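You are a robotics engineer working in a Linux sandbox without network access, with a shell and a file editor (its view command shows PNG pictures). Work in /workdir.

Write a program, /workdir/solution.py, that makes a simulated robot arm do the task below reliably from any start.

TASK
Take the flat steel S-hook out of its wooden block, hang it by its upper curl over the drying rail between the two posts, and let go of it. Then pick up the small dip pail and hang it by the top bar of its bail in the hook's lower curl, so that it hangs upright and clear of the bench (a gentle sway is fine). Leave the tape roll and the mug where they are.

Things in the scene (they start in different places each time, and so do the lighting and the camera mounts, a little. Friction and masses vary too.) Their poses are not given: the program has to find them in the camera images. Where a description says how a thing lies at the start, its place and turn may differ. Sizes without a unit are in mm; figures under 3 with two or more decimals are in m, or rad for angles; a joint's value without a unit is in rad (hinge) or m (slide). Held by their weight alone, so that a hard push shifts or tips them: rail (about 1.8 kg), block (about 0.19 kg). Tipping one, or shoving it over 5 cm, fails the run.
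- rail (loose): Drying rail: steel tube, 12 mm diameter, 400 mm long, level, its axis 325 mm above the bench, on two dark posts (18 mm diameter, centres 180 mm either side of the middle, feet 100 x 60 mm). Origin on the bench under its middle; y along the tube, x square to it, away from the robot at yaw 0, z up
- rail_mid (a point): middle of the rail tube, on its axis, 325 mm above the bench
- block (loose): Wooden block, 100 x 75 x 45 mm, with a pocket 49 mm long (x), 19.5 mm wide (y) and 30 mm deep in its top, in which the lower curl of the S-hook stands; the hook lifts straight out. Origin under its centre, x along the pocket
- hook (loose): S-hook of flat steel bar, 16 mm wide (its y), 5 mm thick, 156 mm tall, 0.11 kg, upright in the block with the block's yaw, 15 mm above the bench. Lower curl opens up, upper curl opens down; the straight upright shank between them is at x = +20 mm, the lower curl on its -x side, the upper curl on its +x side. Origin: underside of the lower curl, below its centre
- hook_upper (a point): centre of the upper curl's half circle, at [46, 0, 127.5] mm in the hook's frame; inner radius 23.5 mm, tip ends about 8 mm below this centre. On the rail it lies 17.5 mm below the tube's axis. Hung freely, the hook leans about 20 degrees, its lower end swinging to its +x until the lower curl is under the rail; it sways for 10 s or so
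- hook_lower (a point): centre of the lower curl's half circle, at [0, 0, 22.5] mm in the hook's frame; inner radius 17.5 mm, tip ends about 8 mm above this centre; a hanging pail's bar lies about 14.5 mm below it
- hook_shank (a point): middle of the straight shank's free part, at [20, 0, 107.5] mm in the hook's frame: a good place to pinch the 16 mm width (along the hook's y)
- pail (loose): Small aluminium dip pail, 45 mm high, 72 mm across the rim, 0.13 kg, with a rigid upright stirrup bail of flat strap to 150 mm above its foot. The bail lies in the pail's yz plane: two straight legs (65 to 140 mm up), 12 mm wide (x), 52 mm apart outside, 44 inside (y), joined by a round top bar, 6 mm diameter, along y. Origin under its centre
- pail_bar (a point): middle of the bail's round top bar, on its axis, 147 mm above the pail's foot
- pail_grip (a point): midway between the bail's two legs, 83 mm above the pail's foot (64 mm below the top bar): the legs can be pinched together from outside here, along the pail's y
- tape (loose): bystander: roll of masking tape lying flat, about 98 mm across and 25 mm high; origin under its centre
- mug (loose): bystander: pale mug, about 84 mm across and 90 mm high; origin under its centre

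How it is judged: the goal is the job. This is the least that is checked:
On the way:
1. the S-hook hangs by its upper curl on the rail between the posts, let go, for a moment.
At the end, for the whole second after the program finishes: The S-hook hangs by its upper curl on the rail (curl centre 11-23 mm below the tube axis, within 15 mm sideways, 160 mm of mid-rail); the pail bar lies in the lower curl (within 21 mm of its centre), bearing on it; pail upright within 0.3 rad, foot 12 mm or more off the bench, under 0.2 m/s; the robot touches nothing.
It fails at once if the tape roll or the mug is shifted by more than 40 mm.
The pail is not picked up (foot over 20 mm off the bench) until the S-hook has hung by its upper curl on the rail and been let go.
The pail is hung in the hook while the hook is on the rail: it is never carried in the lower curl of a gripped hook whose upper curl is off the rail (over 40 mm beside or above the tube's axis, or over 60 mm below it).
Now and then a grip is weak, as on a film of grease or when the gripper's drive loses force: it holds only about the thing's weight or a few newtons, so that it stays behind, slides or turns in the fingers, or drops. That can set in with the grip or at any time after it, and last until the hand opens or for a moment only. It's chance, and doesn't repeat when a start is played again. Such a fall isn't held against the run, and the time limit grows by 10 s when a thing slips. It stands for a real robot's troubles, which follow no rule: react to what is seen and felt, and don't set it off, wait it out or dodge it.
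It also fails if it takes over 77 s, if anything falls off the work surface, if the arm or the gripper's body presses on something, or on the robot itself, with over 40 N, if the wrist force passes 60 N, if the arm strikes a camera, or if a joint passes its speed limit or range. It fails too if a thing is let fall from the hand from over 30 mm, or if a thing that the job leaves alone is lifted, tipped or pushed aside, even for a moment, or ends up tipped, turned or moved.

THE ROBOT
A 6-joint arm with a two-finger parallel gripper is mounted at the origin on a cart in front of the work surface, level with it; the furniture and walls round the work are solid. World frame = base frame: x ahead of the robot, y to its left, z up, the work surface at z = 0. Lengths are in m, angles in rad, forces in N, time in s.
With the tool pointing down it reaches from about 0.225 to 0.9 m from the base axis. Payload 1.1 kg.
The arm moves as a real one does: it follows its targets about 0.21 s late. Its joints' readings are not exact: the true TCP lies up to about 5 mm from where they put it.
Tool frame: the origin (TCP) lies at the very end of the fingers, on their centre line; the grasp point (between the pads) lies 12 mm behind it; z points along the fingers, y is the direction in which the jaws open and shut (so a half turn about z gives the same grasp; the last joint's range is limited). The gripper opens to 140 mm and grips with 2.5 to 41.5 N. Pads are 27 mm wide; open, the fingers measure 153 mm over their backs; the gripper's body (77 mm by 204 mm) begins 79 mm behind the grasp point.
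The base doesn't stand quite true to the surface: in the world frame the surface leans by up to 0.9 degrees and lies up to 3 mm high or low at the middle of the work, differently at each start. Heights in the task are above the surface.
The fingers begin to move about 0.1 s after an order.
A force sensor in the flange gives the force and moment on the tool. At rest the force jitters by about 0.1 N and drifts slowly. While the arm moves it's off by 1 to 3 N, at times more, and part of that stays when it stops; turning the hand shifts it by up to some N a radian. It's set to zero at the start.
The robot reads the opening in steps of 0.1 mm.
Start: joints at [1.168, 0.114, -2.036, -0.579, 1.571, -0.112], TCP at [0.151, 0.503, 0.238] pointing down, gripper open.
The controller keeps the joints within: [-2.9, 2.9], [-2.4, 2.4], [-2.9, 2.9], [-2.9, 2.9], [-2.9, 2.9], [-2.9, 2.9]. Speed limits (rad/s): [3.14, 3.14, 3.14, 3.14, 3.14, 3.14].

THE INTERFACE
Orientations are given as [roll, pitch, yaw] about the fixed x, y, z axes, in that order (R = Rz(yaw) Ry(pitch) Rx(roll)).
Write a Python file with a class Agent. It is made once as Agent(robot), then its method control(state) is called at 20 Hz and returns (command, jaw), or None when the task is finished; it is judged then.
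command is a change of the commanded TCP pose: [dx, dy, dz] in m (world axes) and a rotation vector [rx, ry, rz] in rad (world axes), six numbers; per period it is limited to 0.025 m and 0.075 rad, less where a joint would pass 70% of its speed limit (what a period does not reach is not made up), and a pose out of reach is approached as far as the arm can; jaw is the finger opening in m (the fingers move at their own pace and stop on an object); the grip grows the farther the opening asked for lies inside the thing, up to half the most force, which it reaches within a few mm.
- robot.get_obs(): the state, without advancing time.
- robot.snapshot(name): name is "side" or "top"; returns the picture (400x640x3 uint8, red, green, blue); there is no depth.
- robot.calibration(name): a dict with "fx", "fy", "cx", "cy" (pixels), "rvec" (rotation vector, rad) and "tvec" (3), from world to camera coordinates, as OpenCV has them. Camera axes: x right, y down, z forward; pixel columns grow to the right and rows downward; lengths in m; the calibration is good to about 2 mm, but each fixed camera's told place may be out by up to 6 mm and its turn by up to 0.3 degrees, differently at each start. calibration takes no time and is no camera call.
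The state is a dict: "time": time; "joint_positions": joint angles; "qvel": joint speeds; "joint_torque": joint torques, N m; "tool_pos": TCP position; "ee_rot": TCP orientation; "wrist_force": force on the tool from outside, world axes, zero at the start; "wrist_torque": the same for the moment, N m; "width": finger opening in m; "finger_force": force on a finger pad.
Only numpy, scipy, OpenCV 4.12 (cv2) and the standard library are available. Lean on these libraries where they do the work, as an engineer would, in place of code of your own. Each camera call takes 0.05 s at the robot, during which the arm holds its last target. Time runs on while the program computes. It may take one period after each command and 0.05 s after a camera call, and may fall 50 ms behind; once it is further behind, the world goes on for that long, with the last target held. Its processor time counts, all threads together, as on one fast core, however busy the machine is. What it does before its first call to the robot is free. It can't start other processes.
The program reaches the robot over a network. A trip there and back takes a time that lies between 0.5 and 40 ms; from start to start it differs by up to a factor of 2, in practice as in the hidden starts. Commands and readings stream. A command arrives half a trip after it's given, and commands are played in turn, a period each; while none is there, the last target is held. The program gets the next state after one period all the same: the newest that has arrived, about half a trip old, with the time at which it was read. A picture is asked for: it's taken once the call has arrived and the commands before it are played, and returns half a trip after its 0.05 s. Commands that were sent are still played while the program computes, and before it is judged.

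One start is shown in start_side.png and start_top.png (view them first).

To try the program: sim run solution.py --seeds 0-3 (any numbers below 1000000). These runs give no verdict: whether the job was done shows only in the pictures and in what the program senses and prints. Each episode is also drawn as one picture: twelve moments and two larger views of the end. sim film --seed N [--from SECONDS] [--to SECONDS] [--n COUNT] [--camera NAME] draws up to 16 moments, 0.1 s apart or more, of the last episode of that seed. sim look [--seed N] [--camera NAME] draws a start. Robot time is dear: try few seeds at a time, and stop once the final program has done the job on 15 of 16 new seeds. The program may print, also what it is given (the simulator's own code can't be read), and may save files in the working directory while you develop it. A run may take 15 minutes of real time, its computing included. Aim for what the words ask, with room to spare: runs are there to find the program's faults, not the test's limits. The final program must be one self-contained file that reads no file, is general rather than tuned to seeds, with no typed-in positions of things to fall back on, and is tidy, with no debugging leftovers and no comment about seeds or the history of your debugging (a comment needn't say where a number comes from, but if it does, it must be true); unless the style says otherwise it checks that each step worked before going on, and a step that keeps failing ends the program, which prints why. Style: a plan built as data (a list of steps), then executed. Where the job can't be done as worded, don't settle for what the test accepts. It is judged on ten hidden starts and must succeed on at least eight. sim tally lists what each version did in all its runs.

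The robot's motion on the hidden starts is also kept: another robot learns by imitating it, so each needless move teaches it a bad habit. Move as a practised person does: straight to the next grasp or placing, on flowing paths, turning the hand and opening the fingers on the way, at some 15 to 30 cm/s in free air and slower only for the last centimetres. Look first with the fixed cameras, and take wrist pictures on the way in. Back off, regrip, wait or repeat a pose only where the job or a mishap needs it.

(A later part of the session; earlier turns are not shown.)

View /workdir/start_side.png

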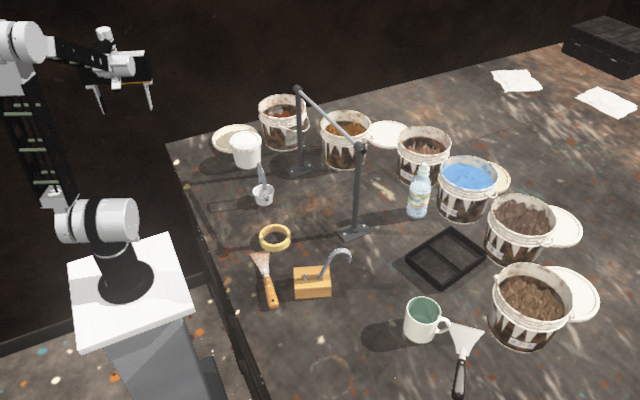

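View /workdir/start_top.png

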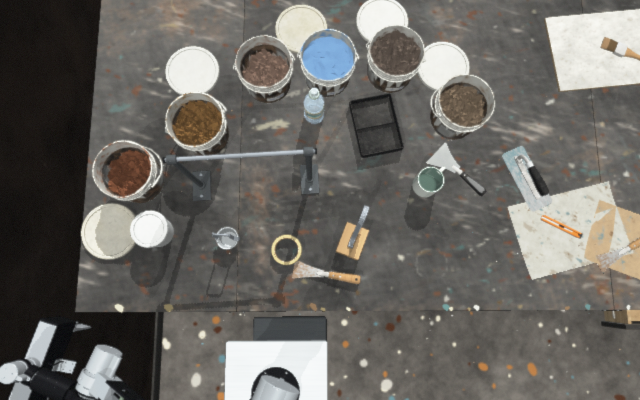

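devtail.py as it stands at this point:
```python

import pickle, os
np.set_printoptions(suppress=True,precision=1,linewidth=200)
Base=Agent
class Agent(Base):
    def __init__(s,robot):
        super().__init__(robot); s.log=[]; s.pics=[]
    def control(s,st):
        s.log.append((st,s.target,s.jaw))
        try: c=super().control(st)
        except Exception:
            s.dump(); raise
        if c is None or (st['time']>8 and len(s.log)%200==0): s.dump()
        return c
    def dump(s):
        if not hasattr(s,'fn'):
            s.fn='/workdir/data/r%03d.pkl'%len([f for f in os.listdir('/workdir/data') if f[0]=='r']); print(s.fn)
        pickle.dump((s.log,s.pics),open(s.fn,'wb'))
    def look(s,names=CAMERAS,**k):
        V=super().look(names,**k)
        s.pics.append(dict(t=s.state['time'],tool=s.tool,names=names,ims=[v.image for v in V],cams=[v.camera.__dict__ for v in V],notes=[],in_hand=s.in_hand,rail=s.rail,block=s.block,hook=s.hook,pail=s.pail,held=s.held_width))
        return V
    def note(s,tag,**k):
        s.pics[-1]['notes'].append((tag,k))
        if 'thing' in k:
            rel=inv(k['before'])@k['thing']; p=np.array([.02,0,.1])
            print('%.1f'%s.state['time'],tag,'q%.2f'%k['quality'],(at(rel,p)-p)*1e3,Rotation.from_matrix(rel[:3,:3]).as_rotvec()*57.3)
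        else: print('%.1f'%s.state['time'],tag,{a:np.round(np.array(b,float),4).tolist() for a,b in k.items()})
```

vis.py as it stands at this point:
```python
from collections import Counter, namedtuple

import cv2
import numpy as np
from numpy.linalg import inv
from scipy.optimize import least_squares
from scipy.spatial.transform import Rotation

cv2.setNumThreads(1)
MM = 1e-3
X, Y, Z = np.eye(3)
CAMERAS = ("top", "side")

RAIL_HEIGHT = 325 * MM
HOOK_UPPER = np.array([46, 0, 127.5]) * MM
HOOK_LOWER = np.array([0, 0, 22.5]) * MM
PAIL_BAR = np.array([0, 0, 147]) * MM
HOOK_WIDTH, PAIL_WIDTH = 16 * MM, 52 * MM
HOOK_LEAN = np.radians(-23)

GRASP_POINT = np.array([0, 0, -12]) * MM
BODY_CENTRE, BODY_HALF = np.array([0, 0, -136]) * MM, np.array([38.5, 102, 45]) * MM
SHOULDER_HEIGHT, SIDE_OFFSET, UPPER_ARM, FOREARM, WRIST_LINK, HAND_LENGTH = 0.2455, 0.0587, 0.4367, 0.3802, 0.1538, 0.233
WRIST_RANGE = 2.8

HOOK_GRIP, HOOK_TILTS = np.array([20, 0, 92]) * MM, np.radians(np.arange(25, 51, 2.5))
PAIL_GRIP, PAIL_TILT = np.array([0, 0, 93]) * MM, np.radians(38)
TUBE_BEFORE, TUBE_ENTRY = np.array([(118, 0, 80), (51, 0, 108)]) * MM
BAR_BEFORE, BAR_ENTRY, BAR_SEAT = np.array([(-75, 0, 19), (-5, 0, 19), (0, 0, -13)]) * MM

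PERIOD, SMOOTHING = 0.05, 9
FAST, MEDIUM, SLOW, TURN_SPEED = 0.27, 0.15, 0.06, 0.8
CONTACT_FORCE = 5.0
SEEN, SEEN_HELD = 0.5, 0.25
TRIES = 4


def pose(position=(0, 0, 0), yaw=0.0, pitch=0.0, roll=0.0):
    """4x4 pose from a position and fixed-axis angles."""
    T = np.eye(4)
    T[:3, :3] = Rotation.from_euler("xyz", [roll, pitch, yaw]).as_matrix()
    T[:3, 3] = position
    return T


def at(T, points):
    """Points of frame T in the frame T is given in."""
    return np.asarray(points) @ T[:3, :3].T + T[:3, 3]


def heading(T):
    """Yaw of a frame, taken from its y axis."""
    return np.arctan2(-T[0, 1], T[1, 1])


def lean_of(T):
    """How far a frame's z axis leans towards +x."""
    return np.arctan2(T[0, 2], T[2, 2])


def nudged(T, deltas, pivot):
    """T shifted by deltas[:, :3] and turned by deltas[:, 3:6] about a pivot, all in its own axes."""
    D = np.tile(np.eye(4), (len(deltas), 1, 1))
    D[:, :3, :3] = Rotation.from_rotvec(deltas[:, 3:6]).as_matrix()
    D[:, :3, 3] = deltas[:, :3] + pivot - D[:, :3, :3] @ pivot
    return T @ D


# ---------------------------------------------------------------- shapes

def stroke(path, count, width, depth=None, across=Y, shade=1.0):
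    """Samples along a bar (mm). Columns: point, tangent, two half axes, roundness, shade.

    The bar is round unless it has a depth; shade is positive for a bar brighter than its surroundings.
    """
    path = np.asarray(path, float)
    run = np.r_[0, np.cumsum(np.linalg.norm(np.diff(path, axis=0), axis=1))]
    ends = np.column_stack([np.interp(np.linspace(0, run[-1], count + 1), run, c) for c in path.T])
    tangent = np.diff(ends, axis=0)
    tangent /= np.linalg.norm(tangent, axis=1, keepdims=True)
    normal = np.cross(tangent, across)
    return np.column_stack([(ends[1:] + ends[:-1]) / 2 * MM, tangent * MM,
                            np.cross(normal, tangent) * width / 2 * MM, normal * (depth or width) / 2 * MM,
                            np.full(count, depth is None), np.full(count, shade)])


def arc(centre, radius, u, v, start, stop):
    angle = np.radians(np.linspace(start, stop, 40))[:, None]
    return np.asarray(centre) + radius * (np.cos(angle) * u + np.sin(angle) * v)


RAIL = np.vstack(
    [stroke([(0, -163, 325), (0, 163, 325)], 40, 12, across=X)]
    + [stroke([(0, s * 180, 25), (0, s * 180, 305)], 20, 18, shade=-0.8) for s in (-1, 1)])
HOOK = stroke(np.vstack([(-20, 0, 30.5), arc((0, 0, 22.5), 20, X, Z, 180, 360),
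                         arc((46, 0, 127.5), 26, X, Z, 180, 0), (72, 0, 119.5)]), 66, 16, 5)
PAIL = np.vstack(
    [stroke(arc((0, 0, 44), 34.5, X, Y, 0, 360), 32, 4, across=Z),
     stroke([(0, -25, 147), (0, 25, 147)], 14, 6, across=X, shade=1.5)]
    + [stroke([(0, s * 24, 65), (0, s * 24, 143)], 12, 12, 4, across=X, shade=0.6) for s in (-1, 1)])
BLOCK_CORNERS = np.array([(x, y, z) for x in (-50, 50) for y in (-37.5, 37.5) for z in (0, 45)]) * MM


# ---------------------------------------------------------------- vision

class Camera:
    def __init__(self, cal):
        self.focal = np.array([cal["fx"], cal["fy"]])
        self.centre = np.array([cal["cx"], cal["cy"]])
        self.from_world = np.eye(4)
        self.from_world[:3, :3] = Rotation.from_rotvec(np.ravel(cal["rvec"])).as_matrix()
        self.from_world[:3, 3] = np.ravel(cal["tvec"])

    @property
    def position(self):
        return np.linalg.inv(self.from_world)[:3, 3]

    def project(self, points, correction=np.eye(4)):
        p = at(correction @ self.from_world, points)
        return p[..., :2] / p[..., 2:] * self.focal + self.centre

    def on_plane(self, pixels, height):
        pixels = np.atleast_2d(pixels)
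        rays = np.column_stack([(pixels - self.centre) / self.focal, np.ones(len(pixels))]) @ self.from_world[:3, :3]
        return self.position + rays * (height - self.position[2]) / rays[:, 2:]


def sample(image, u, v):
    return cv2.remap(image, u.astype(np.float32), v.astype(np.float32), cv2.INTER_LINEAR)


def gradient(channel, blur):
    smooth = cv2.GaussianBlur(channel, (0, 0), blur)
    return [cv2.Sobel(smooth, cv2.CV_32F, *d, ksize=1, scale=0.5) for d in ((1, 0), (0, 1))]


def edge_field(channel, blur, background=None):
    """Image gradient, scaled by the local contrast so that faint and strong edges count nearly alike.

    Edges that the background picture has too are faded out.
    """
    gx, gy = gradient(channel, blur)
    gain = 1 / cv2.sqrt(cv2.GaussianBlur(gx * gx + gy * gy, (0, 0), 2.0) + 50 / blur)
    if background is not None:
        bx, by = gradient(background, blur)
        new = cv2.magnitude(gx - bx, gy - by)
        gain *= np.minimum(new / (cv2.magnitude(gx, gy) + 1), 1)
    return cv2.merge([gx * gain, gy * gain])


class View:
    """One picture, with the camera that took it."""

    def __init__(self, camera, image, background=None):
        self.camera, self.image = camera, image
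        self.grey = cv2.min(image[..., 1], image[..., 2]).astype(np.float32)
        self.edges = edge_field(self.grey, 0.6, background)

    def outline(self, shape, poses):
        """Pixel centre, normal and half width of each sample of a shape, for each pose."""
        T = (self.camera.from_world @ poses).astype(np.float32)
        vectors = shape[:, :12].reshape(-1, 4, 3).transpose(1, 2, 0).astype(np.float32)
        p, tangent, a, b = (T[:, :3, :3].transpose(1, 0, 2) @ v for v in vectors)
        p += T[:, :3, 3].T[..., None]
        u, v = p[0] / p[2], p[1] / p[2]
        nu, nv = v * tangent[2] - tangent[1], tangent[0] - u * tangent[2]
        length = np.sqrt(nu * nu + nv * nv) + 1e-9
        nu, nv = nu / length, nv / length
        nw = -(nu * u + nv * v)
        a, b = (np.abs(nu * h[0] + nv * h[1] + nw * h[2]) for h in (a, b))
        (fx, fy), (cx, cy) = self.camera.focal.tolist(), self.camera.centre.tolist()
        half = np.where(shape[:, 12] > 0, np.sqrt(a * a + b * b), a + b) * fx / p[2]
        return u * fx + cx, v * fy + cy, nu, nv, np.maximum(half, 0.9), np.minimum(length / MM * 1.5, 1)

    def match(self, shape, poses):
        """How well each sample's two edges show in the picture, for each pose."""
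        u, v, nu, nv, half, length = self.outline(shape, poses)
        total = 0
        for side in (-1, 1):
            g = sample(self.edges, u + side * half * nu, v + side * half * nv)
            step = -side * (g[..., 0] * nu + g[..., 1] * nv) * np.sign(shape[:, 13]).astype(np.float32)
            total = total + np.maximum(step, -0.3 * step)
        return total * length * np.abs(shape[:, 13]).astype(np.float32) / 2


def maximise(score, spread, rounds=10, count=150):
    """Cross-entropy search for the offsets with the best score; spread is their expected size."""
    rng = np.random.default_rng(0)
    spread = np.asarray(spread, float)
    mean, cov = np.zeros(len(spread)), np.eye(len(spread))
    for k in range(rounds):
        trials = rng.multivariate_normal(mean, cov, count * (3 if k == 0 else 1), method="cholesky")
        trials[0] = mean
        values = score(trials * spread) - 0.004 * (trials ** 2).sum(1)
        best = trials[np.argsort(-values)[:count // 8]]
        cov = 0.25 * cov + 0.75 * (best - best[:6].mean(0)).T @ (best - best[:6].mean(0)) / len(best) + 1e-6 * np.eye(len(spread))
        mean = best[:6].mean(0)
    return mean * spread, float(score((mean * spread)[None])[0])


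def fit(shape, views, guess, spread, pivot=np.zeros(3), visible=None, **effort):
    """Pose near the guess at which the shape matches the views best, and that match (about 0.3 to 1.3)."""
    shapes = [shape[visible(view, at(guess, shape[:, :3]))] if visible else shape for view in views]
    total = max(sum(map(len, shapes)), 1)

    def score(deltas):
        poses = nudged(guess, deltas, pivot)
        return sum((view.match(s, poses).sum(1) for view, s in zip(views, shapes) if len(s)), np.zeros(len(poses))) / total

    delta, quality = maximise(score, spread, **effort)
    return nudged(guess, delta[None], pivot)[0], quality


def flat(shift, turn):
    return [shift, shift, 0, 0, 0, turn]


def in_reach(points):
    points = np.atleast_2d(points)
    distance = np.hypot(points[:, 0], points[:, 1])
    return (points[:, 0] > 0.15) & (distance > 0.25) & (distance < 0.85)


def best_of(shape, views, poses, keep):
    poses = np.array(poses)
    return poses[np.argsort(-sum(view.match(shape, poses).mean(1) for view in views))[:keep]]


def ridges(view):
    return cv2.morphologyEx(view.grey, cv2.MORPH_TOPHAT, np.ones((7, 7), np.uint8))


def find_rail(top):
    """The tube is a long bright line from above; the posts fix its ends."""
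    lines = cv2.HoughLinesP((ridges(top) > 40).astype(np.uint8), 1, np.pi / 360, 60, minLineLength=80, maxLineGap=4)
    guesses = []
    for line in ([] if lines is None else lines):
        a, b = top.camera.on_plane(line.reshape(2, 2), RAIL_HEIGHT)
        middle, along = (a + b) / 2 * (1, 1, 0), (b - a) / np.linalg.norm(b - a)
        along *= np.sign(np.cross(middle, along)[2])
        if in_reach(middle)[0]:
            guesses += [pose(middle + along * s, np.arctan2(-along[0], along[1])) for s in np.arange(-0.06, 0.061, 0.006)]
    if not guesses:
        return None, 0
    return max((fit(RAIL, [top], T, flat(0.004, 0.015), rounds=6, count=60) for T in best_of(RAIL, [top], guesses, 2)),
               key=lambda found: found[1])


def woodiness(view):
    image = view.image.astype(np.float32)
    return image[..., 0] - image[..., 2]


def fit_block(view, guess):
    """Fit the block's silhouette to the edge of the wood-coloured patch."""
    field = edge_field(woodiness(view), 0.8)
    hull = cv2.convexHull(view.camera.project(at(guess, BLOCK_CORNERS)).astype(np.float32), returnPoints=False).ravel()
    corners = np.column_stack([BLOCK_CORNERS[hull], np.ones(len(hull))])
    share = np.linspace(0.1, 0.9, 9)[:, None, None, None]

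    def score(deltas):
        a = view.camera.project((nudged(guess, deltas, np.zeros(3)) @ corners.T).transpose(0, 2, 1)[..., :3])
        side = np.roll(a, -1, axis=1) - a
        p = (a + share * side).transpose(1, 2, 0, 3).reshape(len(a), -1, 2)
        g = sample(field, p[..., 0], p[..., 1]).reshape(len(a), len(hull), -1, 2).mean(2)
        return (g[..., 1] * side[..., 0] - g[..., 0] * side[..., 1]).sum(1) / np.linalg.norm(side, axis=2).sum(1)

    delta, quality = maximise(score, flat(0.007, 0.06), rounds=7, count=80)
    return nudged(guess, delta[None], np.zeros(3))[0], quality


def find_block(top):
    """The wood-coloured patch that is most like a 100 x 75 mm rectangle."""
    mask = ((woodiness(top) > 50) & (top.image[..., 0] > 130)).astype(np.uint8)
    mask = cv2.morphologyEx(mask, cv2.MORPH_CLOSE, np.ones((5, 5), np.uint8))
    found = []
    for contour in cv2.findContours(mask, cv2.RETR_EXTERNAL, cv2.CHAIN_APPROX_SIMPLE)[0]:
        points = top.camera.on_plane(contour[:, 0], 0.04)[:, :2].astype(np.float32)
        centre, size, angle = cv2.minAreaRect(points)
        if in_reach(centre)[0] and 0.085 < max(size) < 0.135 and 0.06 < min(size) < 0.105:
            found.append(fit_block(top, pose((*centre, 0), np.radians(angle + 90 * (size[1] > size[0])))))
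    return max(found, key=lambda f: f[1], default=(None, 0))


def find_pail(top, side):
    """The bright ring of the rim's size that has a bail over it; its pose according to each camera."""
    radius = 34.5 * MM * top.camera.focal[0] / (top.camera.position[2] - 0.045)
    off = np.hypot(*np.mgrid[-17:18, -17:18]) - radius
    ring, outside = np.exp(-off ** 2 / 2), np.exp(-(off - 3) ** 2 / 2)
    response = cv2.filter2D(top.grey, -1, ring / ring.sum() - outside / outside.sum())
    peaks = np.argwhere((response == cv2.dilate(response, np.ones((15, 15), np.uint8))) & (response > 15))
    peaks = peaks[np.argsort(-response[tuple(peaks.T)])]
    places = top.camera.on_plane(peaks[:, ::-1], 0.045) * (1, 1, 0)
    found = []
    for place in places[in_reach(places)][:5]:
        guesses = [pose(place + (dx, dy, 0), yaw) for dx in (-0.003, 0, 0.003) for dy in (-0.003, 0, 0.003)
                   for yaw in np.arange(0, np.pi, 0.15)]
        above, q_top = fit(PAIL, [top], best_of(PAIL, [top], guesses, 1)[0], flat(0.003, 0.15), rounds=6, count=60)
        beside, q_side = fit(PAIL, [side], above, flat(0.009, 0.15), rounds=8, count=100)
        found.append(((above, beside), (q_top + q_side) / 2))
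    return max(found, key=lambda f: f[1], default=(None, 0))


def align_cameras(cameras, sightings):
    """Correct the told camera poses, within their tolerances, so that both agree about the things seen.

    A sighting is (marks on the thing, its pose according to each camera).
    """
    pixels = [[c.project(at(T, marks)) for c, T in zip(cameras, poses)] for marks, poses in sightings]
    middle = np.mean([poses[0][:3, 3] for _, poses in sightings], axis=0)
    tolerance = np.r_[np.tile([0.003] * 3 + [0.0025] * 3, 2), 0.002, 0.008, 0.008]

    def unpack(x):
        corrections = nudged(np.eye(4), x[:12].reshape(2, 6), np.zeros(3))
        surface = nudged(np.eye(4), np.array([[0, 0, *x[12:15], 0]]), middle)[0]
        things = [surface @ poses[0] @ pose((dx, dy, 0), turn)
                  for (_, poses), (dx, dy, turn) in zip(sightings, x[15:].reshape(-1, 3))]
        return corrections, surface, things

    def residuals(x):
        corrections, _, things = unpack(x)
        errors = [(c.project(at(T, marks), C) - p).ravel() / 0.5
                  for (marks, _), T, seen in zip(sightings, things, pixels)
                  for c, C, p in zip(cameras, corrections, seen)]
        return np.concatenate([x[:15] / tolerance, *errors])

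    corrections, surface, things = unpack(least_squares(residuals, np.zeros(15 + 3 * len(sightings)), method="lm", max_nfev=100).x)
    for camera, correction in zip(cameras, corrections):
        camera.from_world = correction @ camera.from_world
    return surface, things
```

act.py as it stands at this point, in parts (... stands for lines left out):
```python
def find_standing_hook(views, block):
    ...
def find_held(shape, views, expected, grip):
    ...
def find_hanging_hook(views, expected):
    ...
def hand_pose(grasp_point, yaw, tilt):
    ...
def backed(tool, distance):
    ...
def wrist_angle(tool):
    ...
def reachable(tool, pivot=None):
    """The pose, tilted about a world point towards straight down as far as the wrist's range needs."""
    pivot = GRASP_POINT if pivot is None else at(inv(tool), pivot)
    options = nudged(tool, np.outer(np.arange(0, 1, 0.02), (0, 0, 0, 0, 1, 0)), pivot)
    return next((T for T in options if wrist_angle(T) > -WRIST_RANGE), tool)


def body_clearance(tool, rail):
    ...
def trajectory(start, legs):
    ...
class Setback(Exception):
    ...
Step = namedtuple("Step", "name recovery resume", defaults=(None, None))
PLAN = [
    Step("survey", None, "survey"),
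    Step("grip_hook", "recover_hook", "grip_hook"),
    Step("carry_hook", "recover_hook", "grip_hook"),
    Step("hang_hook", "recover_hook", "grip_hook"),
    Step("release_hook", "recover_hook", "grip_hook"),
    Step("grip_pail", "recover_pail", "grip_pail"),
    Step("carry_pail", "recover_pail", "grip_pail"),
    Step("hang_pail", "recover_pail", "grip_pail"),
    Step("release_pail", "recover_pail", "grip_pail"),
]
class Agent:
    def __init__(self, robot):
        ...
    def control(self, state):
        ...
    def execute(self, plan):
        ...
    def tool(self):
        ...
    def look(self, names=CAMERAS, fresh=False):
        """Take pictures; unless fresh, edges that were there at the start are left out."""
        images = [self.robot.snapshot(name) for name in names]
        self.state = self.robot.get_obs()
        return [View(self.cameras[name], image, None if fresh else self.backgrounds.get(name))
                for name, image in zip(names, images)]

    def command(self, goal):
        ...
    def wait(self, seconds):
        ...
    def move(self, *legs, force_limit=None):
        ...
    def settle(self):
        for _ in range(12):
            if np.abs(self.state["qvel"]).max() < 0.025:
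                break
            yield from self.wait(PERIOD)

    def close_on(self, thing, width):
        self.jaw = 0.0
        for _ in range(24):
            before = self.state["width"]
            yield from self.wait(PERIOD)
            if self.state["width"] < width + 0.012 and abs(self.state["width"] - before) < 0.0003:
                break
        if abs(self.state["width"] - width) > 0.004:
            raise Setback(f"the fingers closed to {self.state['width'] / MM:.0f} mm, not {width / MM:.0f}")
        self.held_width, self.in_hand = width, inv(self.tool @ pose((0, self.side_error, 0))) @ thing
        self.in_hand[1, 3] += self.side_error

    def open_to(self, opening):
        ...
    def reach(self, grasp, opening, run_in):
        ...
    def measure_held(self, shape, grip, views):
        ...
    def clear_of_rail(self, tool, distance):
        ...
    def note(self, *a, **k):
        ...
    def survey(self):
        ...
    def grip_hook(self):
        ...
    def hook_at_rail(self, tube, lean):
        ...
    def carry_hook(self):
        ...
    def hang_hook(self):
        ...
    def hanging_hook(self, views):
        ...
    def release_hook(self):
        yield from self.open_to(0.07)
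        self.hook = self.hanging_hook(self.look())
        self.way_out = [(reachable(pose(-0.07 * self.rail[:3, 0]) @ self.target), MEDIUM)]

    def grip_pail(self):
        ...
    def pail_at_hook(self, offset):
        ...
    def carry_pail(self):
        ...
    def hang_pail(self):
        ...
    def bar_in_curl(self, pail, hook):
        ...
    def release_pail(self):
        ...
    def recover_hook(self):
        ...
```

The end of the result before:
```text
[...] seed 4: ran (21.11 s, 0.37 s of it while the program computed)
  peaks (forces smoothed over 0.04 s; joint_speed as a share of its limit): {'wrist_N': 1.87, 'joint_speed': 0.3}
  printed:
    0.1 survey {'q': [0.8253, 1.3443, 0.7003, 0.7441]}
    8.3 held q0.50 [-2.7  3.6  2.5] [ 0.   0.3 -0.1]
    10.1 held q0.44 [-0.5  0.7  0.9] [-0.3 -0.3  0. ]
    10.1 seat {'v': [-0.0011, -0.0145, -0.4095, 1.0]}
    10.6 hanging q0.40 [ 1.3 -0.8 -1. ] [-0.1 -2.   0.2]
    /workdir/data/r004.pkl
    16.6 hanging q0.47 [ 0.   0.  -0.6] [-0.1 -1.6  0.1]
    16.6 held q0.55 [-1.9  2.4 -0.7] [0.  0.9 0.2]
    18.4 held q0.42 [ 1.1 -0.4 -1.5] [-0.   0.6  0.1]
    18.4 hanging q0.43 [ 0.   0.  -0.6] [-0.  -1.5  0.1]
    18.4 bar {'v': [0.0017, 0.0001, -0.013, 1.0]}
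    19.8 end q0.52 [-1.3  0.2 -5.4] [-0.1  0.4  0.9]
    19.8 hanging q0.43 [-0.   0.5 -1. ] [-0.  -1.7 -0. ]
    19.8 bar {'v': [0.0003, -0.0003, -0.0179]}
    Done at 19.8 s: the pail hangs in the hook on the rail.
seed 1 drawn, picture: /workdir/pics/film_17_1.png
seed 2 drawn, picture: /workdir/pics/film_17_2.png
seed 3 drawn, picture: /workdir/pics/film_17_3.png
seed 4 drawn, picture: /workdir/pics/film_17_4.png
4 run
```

```bash
cd /workdir; cat > rv2.py <<'E'
import sys,pickle
exec(open('vis.py').read()+open('act.py').read())
np.set_printoptions(suppress=True,linewidth=200)
def draw(v,shape,T,s=3,w=48,step=3):
    u,vv,nu,nv,h,l=[a[0] for a in v.outline(shape[::step],T[None])]
    x,y=int(u.mean()),int(vv.mean())
    im=cv2.resize(cv2.copyMakeBorder(v.image,200,200,200,200,0)[200+y-w:200+y+w,200+x-w:200+x+w,::-1],None,fx=s,fy=s,interpolation=cv2.INTER_CUBIC)
    for sd in(-1,1):
        for a,b in zip(u+sd*h*nu,vv+sd*h*nv): cv2.circle(im,(int((a-x+w+.5)*s),int((b-y+w+.5)*s)),1,(0,0,255),-1)
    return im
def load(f):
    log,P=pickle.load(open(f,'rb'));bg={}
    for p in P:
        p['V']=[]
        for n,im,c in zip(p['names'],p['ims'],p['cams']):
            C=Camera.__new__(Camera);C.__dict__=c;p['V'].append(View(C,im,bg.get(n)));bg.setdefault(n,p['V'][-1].grey)
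    return log,P
if __name__=='__main__':
  ims=[]
  for f in sys.argv[1].split(','):
    log,P=load('data/r%03d.pkl'%int(f))
    for p in P:
      for tag,k in p['notes']:
        if 'thing' in k:
            sh=HOOK if tag=='hanging' or (tag=='held' and p['held']<.03) or 'hook' in tag else PAIL
            L=[draw(v,sh,k['thing']) for v in p['V']]
            im=np.hstack(L+[L[0]*0]*(2-len(L)));cv2.putText(im,'%s %s %.1f q%.2f'%(f,tag,p['t'],k['quality']),(5,20),0,.6,(0,255,255),2);ims.append(im)
  while len(ims)%3: ims.append(ims[0]*0)
  cv2.imwrite('z.png',np.vstack([np.hstack(ims[i:i+3]) for i in range(0,len(ims),3)]))
  if len(sys.argv)>2:
   for st,T,j in log[1:]:
    if float(sys.argv[2])<st['time']<float(sys.argv[3]): print('%.2f'%st['time'],np.round(st['tool_pos']*1e3),np.round((T[:3,3]-st['tool_pos'])*1e3,1),np.round(st['joint_positions'][3],2),np.round(np.abs(st['qvel']).max(),3),np.round(st['wrist_force'],1),np.round(st['wrist_torque'],2),round(st['width']*1e3,1),round(st['finger_force'],1))
E
python3 rv2.py 2,1 7.5 11.2
```

View /workdir/z.png

```text
7.52 [567. -36. 290.] [ 0.3 33.5  6.1] -2.89 0.425 [-2.1 -0.8 -2.7] [0.21 0.87 0.03] 15.8 20.7
7.57 [571. -26. 297.] [-3.8 26.2  0.5] -2.89 0.363 [-2.9 -0.6 -1.6] [0.2  0.87 0.02] 15.8 20.7
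7.62 [575. -18. 303.] [-7.5 18.9 -4.8] -2.89 0.293 [-2.9 -1.6 -1.3] [0.19 0.86 0.04] 15.8 20.7
7.67 [579. -12. 307.] [-10.5  12.6  -9.2] -2.9 0.221 [-2.3 -0.6 -2.1] [0.18 0.86 0.06] 15.8 20.7
7.72 [581.  -7. 310.] [-12.7   7.9 -12.5] -2.9 0.157 [-2.9 -1.1 -2.9] [0.17 0.88 0.04] 15.8 20.7
7.77 [582.  -4. 313.] [-14.3   4.6 -14.7] -2.9 0.105 [-4.  -0.7 -2.3] [0.17 0.89 0.02] 15.8 20.7
7.82 [583.  -2. 314.] [-15.2   2.5 -16.1] -2.9 0.067 [-3.6 -1.1 -2.2] [0.18 0.9  0.02] 15.8 20.7
7.87 [584.  -0. 315.] [-15.9   1.2 -17. ] -2.9 0.045 [-3.6 -1.4 -2.4] [ 0.16  0.91 -0.01] 15.8 20.7
7.92 [584.   1. 316.] [-16.3   0.3 -17.6] -2.9 0.029 [-3.2 -1.8 -2.4] [0.17 0.91 0.  ] 15.8 20.7
7.97 [585.   1. 316.] [-16.6  -0.2 -18. ] -2.9 0.02 [-3.1 -1.8 -2.2] [ 0.16  0.92 -0.01] 15.8 20.7
8.19 [585.   2. 317.] [-16.9  -1.3 -18.8] -2.9 0.006 [-3.  -1.4 -2.4] [ 0.16  0.92 -0.03] 15.8 20.7
8.24 [585.   2. 317.] [-16.3  -1.6 -18.9] -2.9 0.005 [-3.4 -1.3 -2.3] [ 0.18  0.91 -0.02] 15.8 20.7
8.29 [585.   2. 317.] [-14.8  -2.1 -19. ] -2.9 0.008 [-3.4 -1.2 -2.4] [ 0.16  0.92 -0.01] 15.8 20.7
8.34 [585.   2. 317.] [-12.1  -2.9 -19.3] -2.9 0.024 [-3.5 -1.5 -2.4] [ 0.15  0.93 -0.02] 15.8 20.7
8.39 [586.   2. 318.] [ -8.2  -4.  -19.8] -2.9 0.053 [-3.3 -1.4 -2.4] [ 0.15  0.91 -0.05] 15.8 20.7
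8.44 [587.   3. 318.] [ -3.9  -5.6 -20.1] -2.9 0.099 [-2.8 -1.8 -2.5] [ 0.15  0.92 -0.02] 15.8 20.7
8.49 [590.   2. 318.] [  0.4  -7.3 -20.1] -2.89 0.156 [-3.2 -1.9 -2.6] [ 0.15  0.94 -0.01] 15.8 20.7
8.54 [593.   2. 317.] [  4.1  -8.5 -20. ] -2.89 0.216 [-3.5 -1.  -2.6] [0.16 0.93 0.01] 15.8 20.7
8.59 [597.   1. 317.] [  6.9  -9.3 -19.9] -2.88 0.275 [-3.2 -1.3 -3.3] [ 0.15  0.91 -0.02] 15.8 20.7
8.64 [603.  -1. 317.] [  8.8  -9.7 -19.8] -2.87 0.32 [-2.8 -1.9 -2.3] [ 0.14  0.92 -0.  ] 15.8 20.7
8.69 [609.  -2. 317.] [  9.7  -9.8 -19.8] -2.86 0.352 [-3.5 -1.6 -2.7] [ 0.15  0.94 -0.03] 15.8 20.7
8.74 [615.  -4. 316.] [  9.6  -9.7 -20.2] -2.85 0.371 [-2.5 -1.2 -3. ] [ 0.16  0.94 -0.02] 15.8 20.7
8.79 [622.  -6. 316.] [  8.3  -9.3 -21. ] -2.84 0.378 [-2.9 -1.8 -1.5] [ 0.15  0.93 -0.02] 15.8 20.7
8.84 [628.  -8. 316.] [  5.9  -8.5 -22.3] -2.83 0.37 [-3.8 -1.3 -1.5] [ 0.16  0.91 -0.02] 15.8 20.7
8.89 [634.  -9. 315.] [  2.6  -7.6 -23.8] -2.82 0.347 [-3.1 -1.3 -2.2] [ 0.17  0.9  -0.03] 15.8 20.7
8.94 [640. -11. 315.] [ -0.9  -6.5 -25.6] -2.81 0.281 [-10.2   0.   -4.3] [0.17 1.07 0.03] 15.8 27.3
8.99 [644. -12. 315.] [ -5.1  -4.6 -21.7] -2.81 0.282 [-8.   0.4  3.6] [-0.02 -0.12  0.17] 15.8 23.0
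9.04 [648. -13. 314.] [ -8.7  -1.3 -11.7] -2.8 0.193 [-5.7 -0.5  1.4] [0.04 0.24 0.06] 15.8 22.0
9.09 [651. -13. 312.] [-11.6   1.6  -1.3] -2.79 0.253 [-4.4 -1.4 -1.8] [ 0.1   0.73 -0.05] 15.8 21.4
9.14 [653. -14. 312.] [-13.6   2.9   2.3] -2.78 0.355 [-5.4 -2.2 -3.1] [ 0.15  0.9  -0.04] 15.8 21.8
9.19 [655. -14. 314.] [-15.2   2.8   0. ] -2.76 0.408 [-2.7 -1.8 -5.8] [ 0.21  1.27 -0.12] 15.8 21.0
9.24 [656. -13. 319.] [-16.1   2.   -4.8] -2.74 0.312 [-5.7 -0.9 -5.4] [ 0.21  1.31 -0.07] 15.8 21.5
9.29 [656. -12. 324.] [-16.6   1.1  -9.8] -2.73 0.226 [-4.4 -1.6 -4. ] [ 0.18  1.24 -0.07] 15.8 21.6
9.34 [656. -11. 328.] [-16.9   0.4 -13.6] -2.72 0.153 [-4.6 -0.9 -2.9] [ 0.17  1.25 -0.07] 15.8 21.7
9.39 [657. -11. 330.] [-17.   -0.2 -15.8] -2.71 0.103 [-5.4 -1.6 -3.5] [ 0.18  1.3  -0.1 ] 15.8 21.9
9.44 [657. -10. 331.] [-17.1  -0.6 -16.9] -2.71 0.069 [-5.2 -1.9 -3.7] [ 0.17  1.31 -0.15] 15.8 22.0
9.49 [657. -10. 332.] [-17.2  -0.8 -17.3] -2.7 0.045 [-5.6 -2.2 -3.9] [ 0.17  1.29 -0.21] 15.8 22.1
9.54 [657. -10. 332.] [-17.2  -0.9 -17.6] -2.7 0.028 [-5.7 -2.7 -4. ] [ 0.17  1.3  -0.23] 15.8 22.1
9.59 [657. -10. 332.] [-17.2  -1.  -17.7] -2.7 0.021 [-5.9 -2.6 -3.8] [ 0.17  1.3  -0.26] 15.8 22.2
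9.76 [657.  -9. 333.] [-17.3  -1.4 -18.3] -2.7 0.006 [-5.8 -2.5 -3.7] [ 0.16  1.3  -0.28] 15.8 22.2
9.81 [657.  -9. 333.] [-17.4  -1.8 -19. ] -2.7 0.003 [-5.8 -2.2 -3.9] [ 0.15  1.31 -0.27] 15.8 22.2
9.86 [657.  -9. 333.] [-17.7  -2.3 -20.5] -2.7 0.001 [-5.7 -2.3 -3.7] [ 0.14  1.29 -0.27] 15.8 22.2
9.91 [657.  -9. 333.] [-18.2  -3.2 -23.1] -2.7 0.002 [-5.8 -2.5 -3.7] [ 0.16  1.27 -0.28] 15.8 22.2
9.96 [657.  -9. 333.] [-18.6  -4.6 -26.7] -2.7 0.072 [-5.6 -3.  -3.3] [ 0.13  1.22 -0.37] 15.8 22.3
10.01 [656.  -9. 333.] [-18.6  -5.9 -30.8] -2.71 0.159 [-5.9 -2.6 -0.5] [ 0.06  0.72 -0.37] 15.8 22.6
10.06 [656.  -9. 332.] [-18.1  -7.2 -34.7] -2.72 0.206 [-6.2 -0.9  3.1] [ 0.02  0.05 -0.04] 15.8 22.5
10.11 [655.  -9. 330.] [-15.7  -6.2 -28.6] -2.73 0.169 [-6.  -0.3  2.2] [0.03 0.09 0.13] 15.8 22.5
10.16 [655. -10. 326.] [-10.3  -3.1 -14.5] -2.73 0.155 [-6.3  0.3  1.6] [0.05 0.2  0.13] 15.8 22.4
10.21 [656. -11. 323.] [-4.5  0.3  0.8] -2.73 0.075 [-6.2 -0.5 -0.1] [0.06 0.39 0.11] 15.8 22.3
10.26 [658. -11. 323.] [-2.9  2.1  7.8] -2.72 0.393 [-7.4 -0.8 -1. ] [0.12 0.63 0.08] 15.8 22.4
10.31 [661. -12. 325.] [-5.7  2.7  7.4] -2.7 0.554 [-4.  -2.1 -5.4] [ 0.21  1.35 -0.12] 15.8 21.5
10.36 [665. -11. 330.] [-9.1  2.2  2.1] -2.67 0.44 [-4.4 -2.2 -3.8] [ 0.2   1.25 -0.08] 15.8 21.5
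10.41 [667. -10. 336.] [-11.6   1.3  -4.3] -2.65 0.346 [-4.9 -1.5 -3.2] [ 0.18  1.21 -0.05] 15.8 21.6
10.46 [669. -10. 341.] [-13.5   0.5  -9.3] -2.64 0.246 [-4.  -1.1 -2.4] [ 0.17  0.99 -0.03] 15.8 21.1
10.51 [670.  -9. 345.] [-14.7  -0.1 -12.5] -2.63 0.171 [-3.4 -1.  -2.7] [ 0.17  1.   -0.02] 15.8 20.7
10.56 [671.  -9. 347.] [-15.5  -0.6 -14.5] -2.62 0.115 [-4.9 -1.2 -3.3] [ 0.19  1.19 -0.04] 15.8 20.7
10.61 [672.  -8. 348.] [-16.1  -0.9 -15.6] -2.61 0.077 [-4.9 -1.5 -3.7] [ 0.2   1.21 -0.05] 15.8 20.7
10.66 [672.  -8. 348.] [-16.5  -1.1 -16.2] -2.61 0.05 [-4.4 -0.8 -3.7] [ 0.2   1.22 -0.05] 15.8 20.7
10.71 [672.  -8. 349.] [-16.8  -1.3 -16.7] -2.61 0.033 [-4.2 -0.6 -3.5] [ 0.19  1.22 -0.03] 15.8 20.7
10.76 [673.  -8. 349.] [-17.   -1.4 -17. ] -2.61 0.018 [-4.6 -0.9 -3.7] [ 0.19  1.21 -0.02] 15.8 20.7
10.97 [673.  -7. 350.] [-17.3  -1.8 -18.2] -2.61 0.007 [-4.5 -1.5 -3.5] [ 0.21  1.22 -0.03] 15.8 20.7
11.03 [673.  -7. 350.] [-17.6  -2.  -18.9] -2.61 0.003 [-4.7 -1.6 -3.5] [ 0.22  1.23 -0.02] 15.8 20.7
11.07 [673.  -7. 350.] [-18.4  -2.3 -20.4] -2.61 0.002 [-4.6 -1.5 -3.6] [ 0.2   1.21 -0.03] 15.8 20.7
11.12 [673.  -7. 350.] [-19.8  -3.  -23. ] -2.61 0.001 [-4.6 -1.6 -3.6] [ 0.21  1.2  -0.03] 15.8 20.7
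11.18 [673.  -7. 351.] [-21.8  -4.  -27.1] -2.61 0.085 [-4.4 -1.4 -3.5] [ 0.21  1.2  -0.01] 15.8 20.7
```

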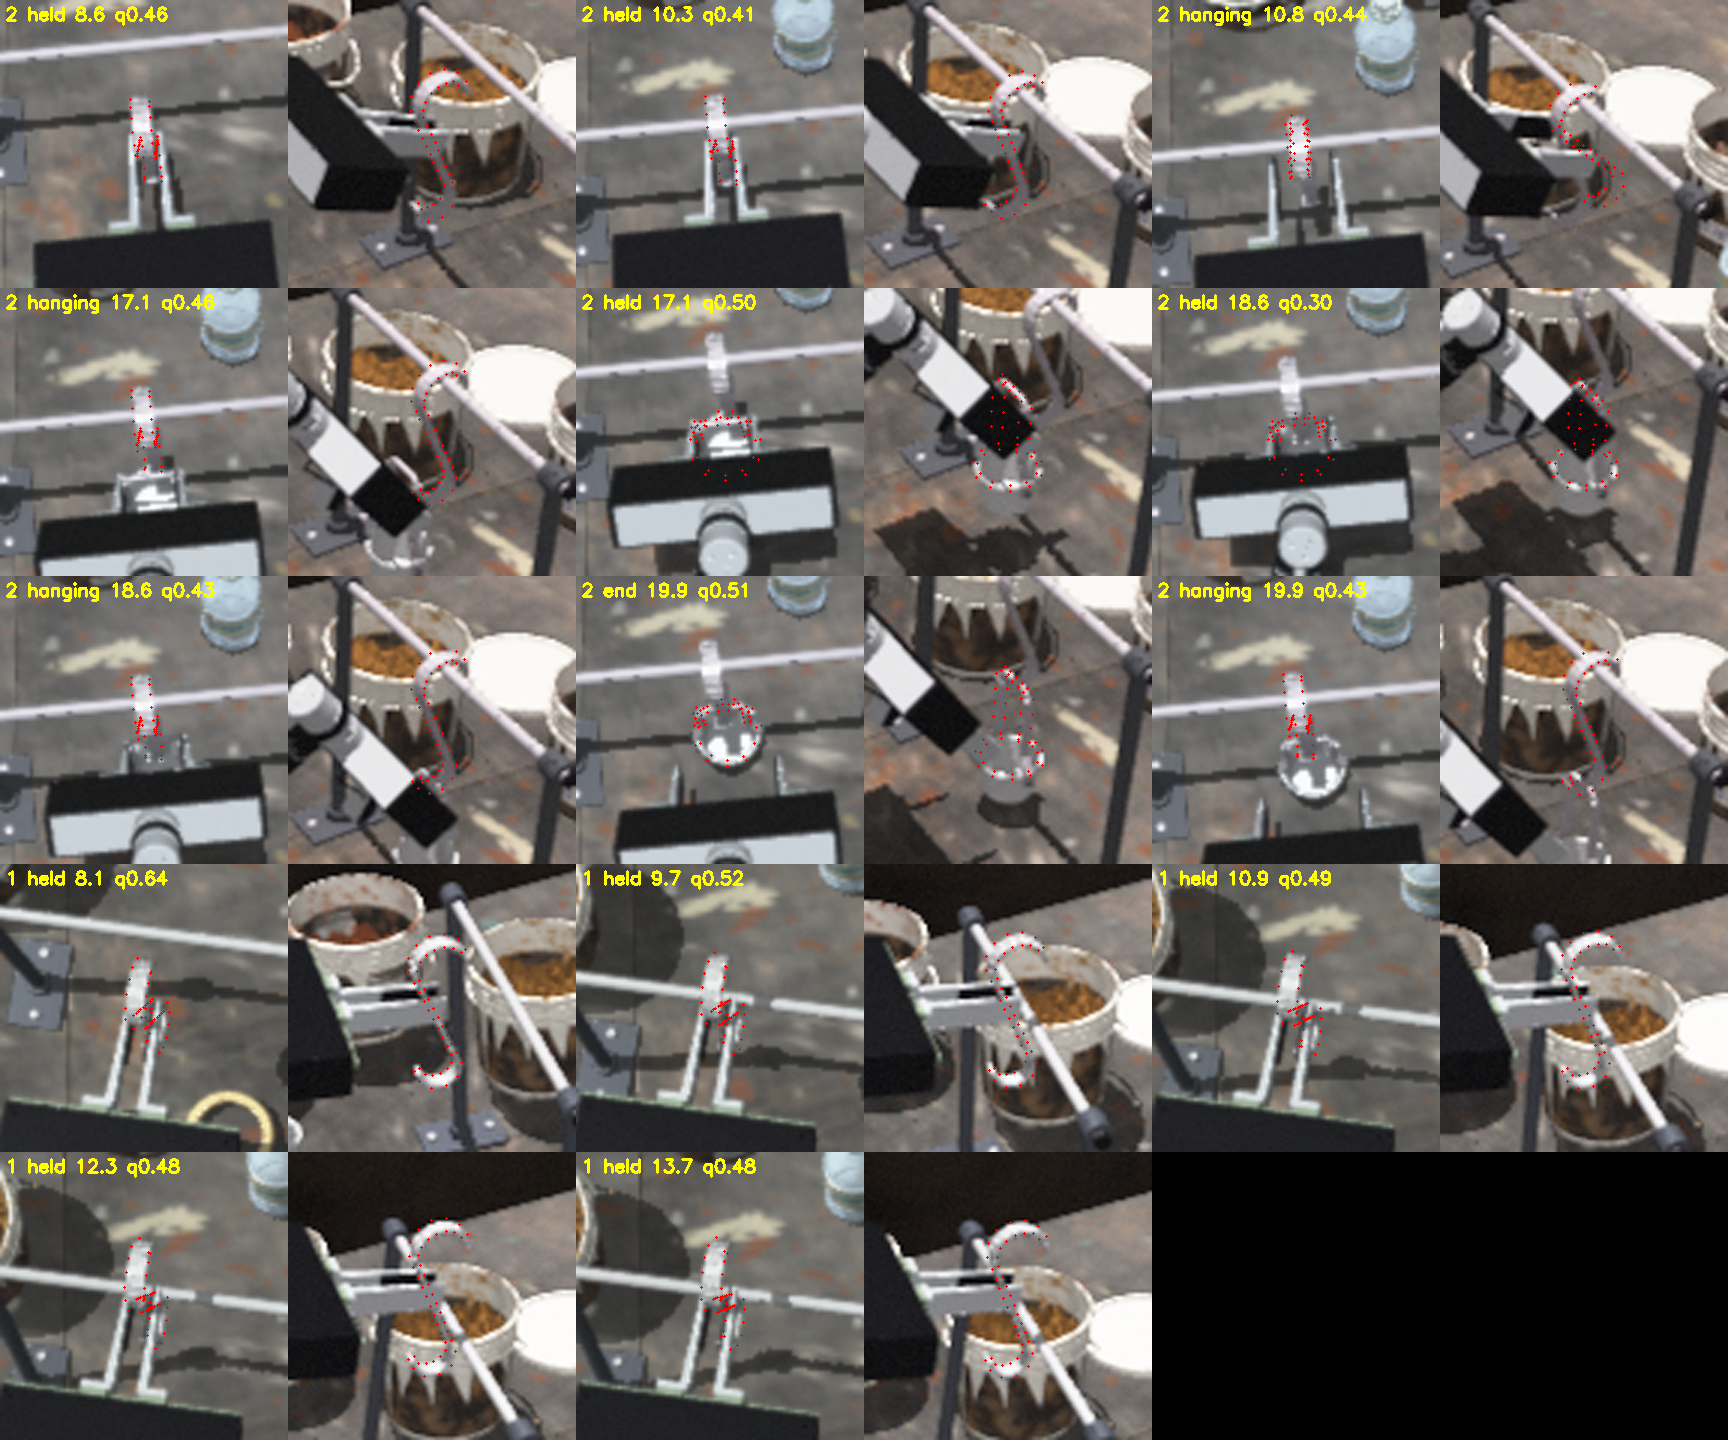

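```bash
cd /workdir; python3 - <<'E'
def rep(s,a,b):
    assert s.count(a)==1,a
    return s.replace(a,b)
s=open('vis.py').read()
s=rep(s,"np.radians(-23)","np.radians(-24)")
s=rep(s,"np.radians(38)","np.radians(45)")
s=rep(s,'''    def outline(self''','''    def hide(self, corners):
        """Leave out the part of the picture that a convex body covers."""
        hull = cv2.convexHull(np.round(self.camera.project(corners)).astype(np.int32))
        cv2.fillConvexPoly(self.edges, hull, (0, 0))

    def outline(self''')
s=rep(s,"BODY_CENTRE, BODY_HALF = np.array([0, 0, -136]) * MM, np.array([38.5, 102, 45]) * MM\n","BODY_CENTRE, BODY_HALF = np.array([0, 0, -136]) * MM, np.array([38.5, 102, 45]) * MM\nBODY_CORNERS = BODY_CENTRE + (BODY_HALF + 4 * MM) * list(product((-1, 1), repeat=3))\n")
s=rep(s,"namedtuple\n","namedtuple\nfrom itertools import product\n")
s=rep(s,"PAIL = np.vstack(","UPPER_CURL = HOOK[HOOK[:, 2] > 0.122]\nPAIL = np.vstack(")
open('vis.py','w').write(s)
s=open('act.py').read()
s=rep(s,"(0, 0, 0, 0, 1, 0)), pivot)","(0, 0, 0, 0, -1, 0)), pivot)")
s=rep(s,'''        return [View(self.cameras[name], image, None if fresh else self.backgrounds.get(name))
                for name, image in zip(names, images)]
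''','''        views = [View(self.cameras[name], image, None if fresh else self.backgrounds[name])
                 for name, image in zip(names, images)]
        for view in views:
            view.hide(at(self.tool, BODY_CORNERS + (0, self.side_error, 0)))
        return views
''')
s=rep(s,'''                break
            yield from self.wait(PERIOD)

    def close_on''','''                break
            yield from self.wait(PERIOD)
        if np.linalg.norm(self.target[:3, 3] - self.tool[:3, 3]) > 0.008:
            self.target = self.tool     # the controller dropped part of a command

    def close_on''')
s=rep(s,'''        self.hook = self.hanging_hook(self.look())
        self.way_out''','''        curl, quality = fit(UPPER_CURL, self.look(), self.hook, [0.003, 0.002, 0.003, 0, 0, 0], HOOK_UPPER)
        self.note("hookcurl", thing=curl, quality=quality, before=self.hook)
        if quality < SEEN_HELD:
            raise Setback("the hook is not hanging on the rail")
        self.way_out''')
s=rep(s,'''        self.held_width, self.in_hand = width, inv(self.tool @ pose((0, self.side_error, 0))) @ thing
        self.in_hand[1, 3] += self.side_error
''','''        self.held_width, self.in_hand = width, inv(self.tool) @ thing
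''')
open('act.py','w').write(s)
s=open('rv2.py').read()
s=rep(s,"bg.setdefault","p['V'][-1].hide(at(p['tool'],BODY_CORNERS));bg.setdefault")
open('rv2.py','w').write(s)
E
cat vis.py act.py devtail.py > dev.py; sim run dev.py --seeds 2,5,6,7,8,9 | grep -v drawn
```

```text
seed 2: ran (20.44 s, 0.32 s of it while the program computed)
  peaks (forces smoothed over 0.04 s; joint_speed as a share of its limit): {'wrist_N': 2.22, 'joint_speed': 0.29}
  printed:
    0.1 survey {'q': [0.8149, 1.3029, 0.7694, 0.8809]}
    8.1 held q0.63 [3.7 6.9 0.4] [-0.1  1.1  0.1]
    9.8 held q0.54 [0.3 2.3 0.1] [ 0.3 -0.6 -0.2]
    9.8 seat {'v': [-0.0025, -0.0145, -0.2929, 1.0]}
    10.2 hookcurl q0.73 [ 3.8 -0.7 -0.9] [-0. -0. -0.]
    /workdir/data/r005.pkl
    15.9 hanging q0.60 [1.3 0.8 0.8] [ 0.2 -1.6 -0.4]
    15.9 held q0.48 [-3.9  4.7  1.1] [-0.   0.1  0.2]
    17.8 held q0.30 [ 6.8  0.1 -1. ] [ 0.3  5.3 -0. ]
    17.8 hanging q0.52 [ 2.6 -0.4  0.1] [ 0.1 -2.9 -0.2]
    17.8 bar {'v': [0.0079, 0.0016, -0.0113, 1.0]}
    19.1 end q0.53 [-7.8 -1.3 -4.5] [ 0.4 -5.2  0.3]
    19.1 hanging q0.55 [ 0.3 -0.1  1.6] [ 0.2 -0.5 -0.3]
    19.1 bar {'v': [0.0015, -0.0007, -0.0166]}
    Done at 19.1 s: the pail hangs in the hook on the rail.
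seed 5: ran (19.77 s, 0.28 s of it while the program computed)
  peaks (forces smoothed over 0.04 s; joint_speed as a share of its limit): {'wrist_N': 2.2, 'joint_speed': 0.33}
  printed:
    0.1 survey {'q': [0.808, 1.3011, 0.6939, 0.7308]}
    8.1 held q0.42 [0.7 2.  0.6] [-0.5  0.2  0.1]
    9.8 held q0.40 [ 0.4 -0.   1.5] [-0.4 -1.1  0.1]
    9.8 seat {'v': [-0.0008, -0.0136, -0.4404, 1.0]}
    10.2 hookcurl q0.69 [-0.8  0.2 -2.1] [-0. -0. -0.]
    /workdir/data/r006.pkl
    15.6 hanging q0.50 [0.5 1.2 1.1] [ 0.2 -0.5 -0.3]
    15.6 held q0.33 [-1.8  2.2  2.9] [0.1 0.3 0. ]
    17.3 held q0.21 [1.7 0.3 0.2] [ 0.1  0.1 -0.1]
    17.3 s, hang_pail: it cannot be seen in the fingers
    Stopped: x
seed 6: ran (20.94 s, 0.38 s of it while the program computed)
  peaks (forces smoothed over 0.04 s; joint_speed as a share of its limit): {'wrist_N': 1.83, 'joint_speed': 0.31}
  printed:
    0.1 survey {'q': [0.7963, 1.241, 0.7373, 0.7946]}
    8.1 held q0.60 [-2.8  7.4 -4.9] [0.  4.1 0. ]
    9.8 held q0.55 [ 0.4  2.2 -1.5] [ 0.5  0.5 -0.2]
    9.8 seat {'v': [0.0013, -0.0166, -0.4118, 1.0]}
    10.3 hookcurl q0.83 [-0.8 -0.6 -2.8] [-0. -0.  0.]
    /workdir/data/r007.pkl
    16.5 hanging q0.57 [ 0.1 -1.2 -1.7] [ 0. -0.  0.]
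    16.5 held q0.44 [-3.7  0.8 -0.9] [-0.1  0.   0. ]
    18.2 held q0.30 [ 1.  -0.8 -0.1] [0. 0. 0.]
    18.2 hanging q0.49 [ 0.  -0.3 -1.8] [-0.1 -0.2  0.2]
    18.2 bar {'v': [0.0008, 0.0002, -0.0118, 1.0]}
    19.6 end q0.57 [-1.4  1.1 -5.1] [-0.2  0.3  0.3]
    19.6 hanging q0.52 [-0.3 -0.2 -1.3] [-0.   0.3  0.1]
    19.6 bar {'v': [0.0008, 0.0012, -0.017]}
    Done at 19.6 s: the pail hangs in the hook on the rail.
seed 7: ran (20.22 s, 0.39 s of it while the program computed)
  peaks (forces smoothed over 0.04 s; joint_speed as a share of its limit): {'wrist_N': 1.74, 'joint_speed': 0.35}
  printed:
    0.1 survey {'q': [0.7741, 1.3427, 0.718, 0.7283]}
    8.0 held q0.44 [-0.2  4.7 -1.7] [-0.1  0.9 -0.2]
    9.8 held q0.37 [0.1 0.7 2. ] [-0.1 -0.2 -0. ]
    9.8 seat {'v': [-0.0009, -0.0135, -0.4243, 1.0]}
    10.2 hookcurl q0.65 [ 0.4 -0.4 -0.7] [-0. -0. -0.]
    /workdir/data/r008.pkl
    15.7 hanging q0.38 [1.2 0.7 2.5] [ 0.  -0.3 -0.1]
    15.7 held q0.45 [-0.3  1.8  2.1] [ 0.1  0.3 -0.1]
    17.5 held q0.28 [ 0.1  2.6 -0.9] [ 0.1 -1.3  0.1]
    17.5 hanging q0.32 [ 1.1 -0.6  1.4] [-0.1 -1.3  0.2]
    17.5 bar {'v': [-0.0026, 0.0042, -0.0123, 1.0]}
    18.9 end q0.51 [-1.  -2.5 -3.6] [-0.9  0.4 -0.4]
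    18.9 hanging q0.34 [ 1.1 -0.   2.6] [-0.  -0.5 -0.1]
    18.9 bar {'v': [-0.0016, 0.0018, -0.0167]}
    Done at 18.9 s: the pail hangs in the hook on the rail.
seed 8: ran (18.75 s, 0.18 s of it while the program computed)
  peaks (forces smoothed over 0.04 s; joint_speed as a share of its limit): {'wrist_N': 1.83, 'joint_speed': 0.3}
  printed:
    0.1 survey {'q': [0.8594, 1.2666, 0.7322, 0.8082]}
    8.1 held q0.63 [-1.4  0.3 -4.6] [ 1.2 -0.1 -0. ]
    9.8 held q0.49 [0.4 1.2 0.4] [ 0.   0.1 -0.1]
    9.8 seat {'v': [0.0003, -0.0147, -0.4191, 1.0]}
    10.3 hookcurl q0.66 [ 1.  -0.8 -3.6] [-0.  0. -0.]
    /workdir/data/r009.pkl
    16.3 hanging q0.58 [ 0.8 -0.4 -1.6] [ 0.1 -1.2 -0. ]
    16.3 held q0.18 [ 5.8 -0.3 -0.1] [0.1 4.9 0. ]
    16.3 s, hang_pail: it cannot be seen in the fingers
    Stopped: x
seed 9: ran (20.63 s, 0.31 s of it while the program computed)
  peaks (forces smoothed over 0.04 s; joint_speed as a share of its limit): {'wrist_N': 2.1, 'joint_speed': 0.31}
  printed:
    0.1 survey {'q': [0.814, 1.3368, 0.6988, 0.7612]}
    8.2 held q0.51 [0.2 5.5 1.6] [-0.5  0.7  0.2]
    9.9 held q0.53 [-0.7  2.2 -1.3] [ 0.4  0.2 -0.2]
    9.9 seat {'v': [-0.0, -0.0168, -0.417, 1.0]}
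    10.4 hookcurl q0.77 [-0.1  0.2 -3.9] [ 0. -0. -0.]
    /workdir/data/r010.pkl
    16.1 hanging q0.63 [-0.2 -0.6 -2.4] [-0.1  0.1 -0. ]
    16.1 held q0.48 [-3.8  2.9 -0.4] [0.1 1.2 0.3]
    17.9 held q0.36 [ 0.4 -0.8 -0.1] [0.2 0.3 0.2]
    17.9 hanging q0.52 [-0.2  0.2 -2.8] [-0.1 -0.4  0. ]
    17.9 bar {'v': [-0.0003, -0.0005, -0.0115, 1.0]}
    19.3 end q0.54 [-0.9  0.2 -5.1] [-0.1  0.7  0.5]
    19.3 hanging q0.54 [-0.5  0.2 -2.2] [-0.1  0.2  0. ]
    19.3 bar {'v': [0.0007, -0.0003, -0.0167]}
    Done at 19.3 s: the pail hangs in the hook on the rail.
6 run
```

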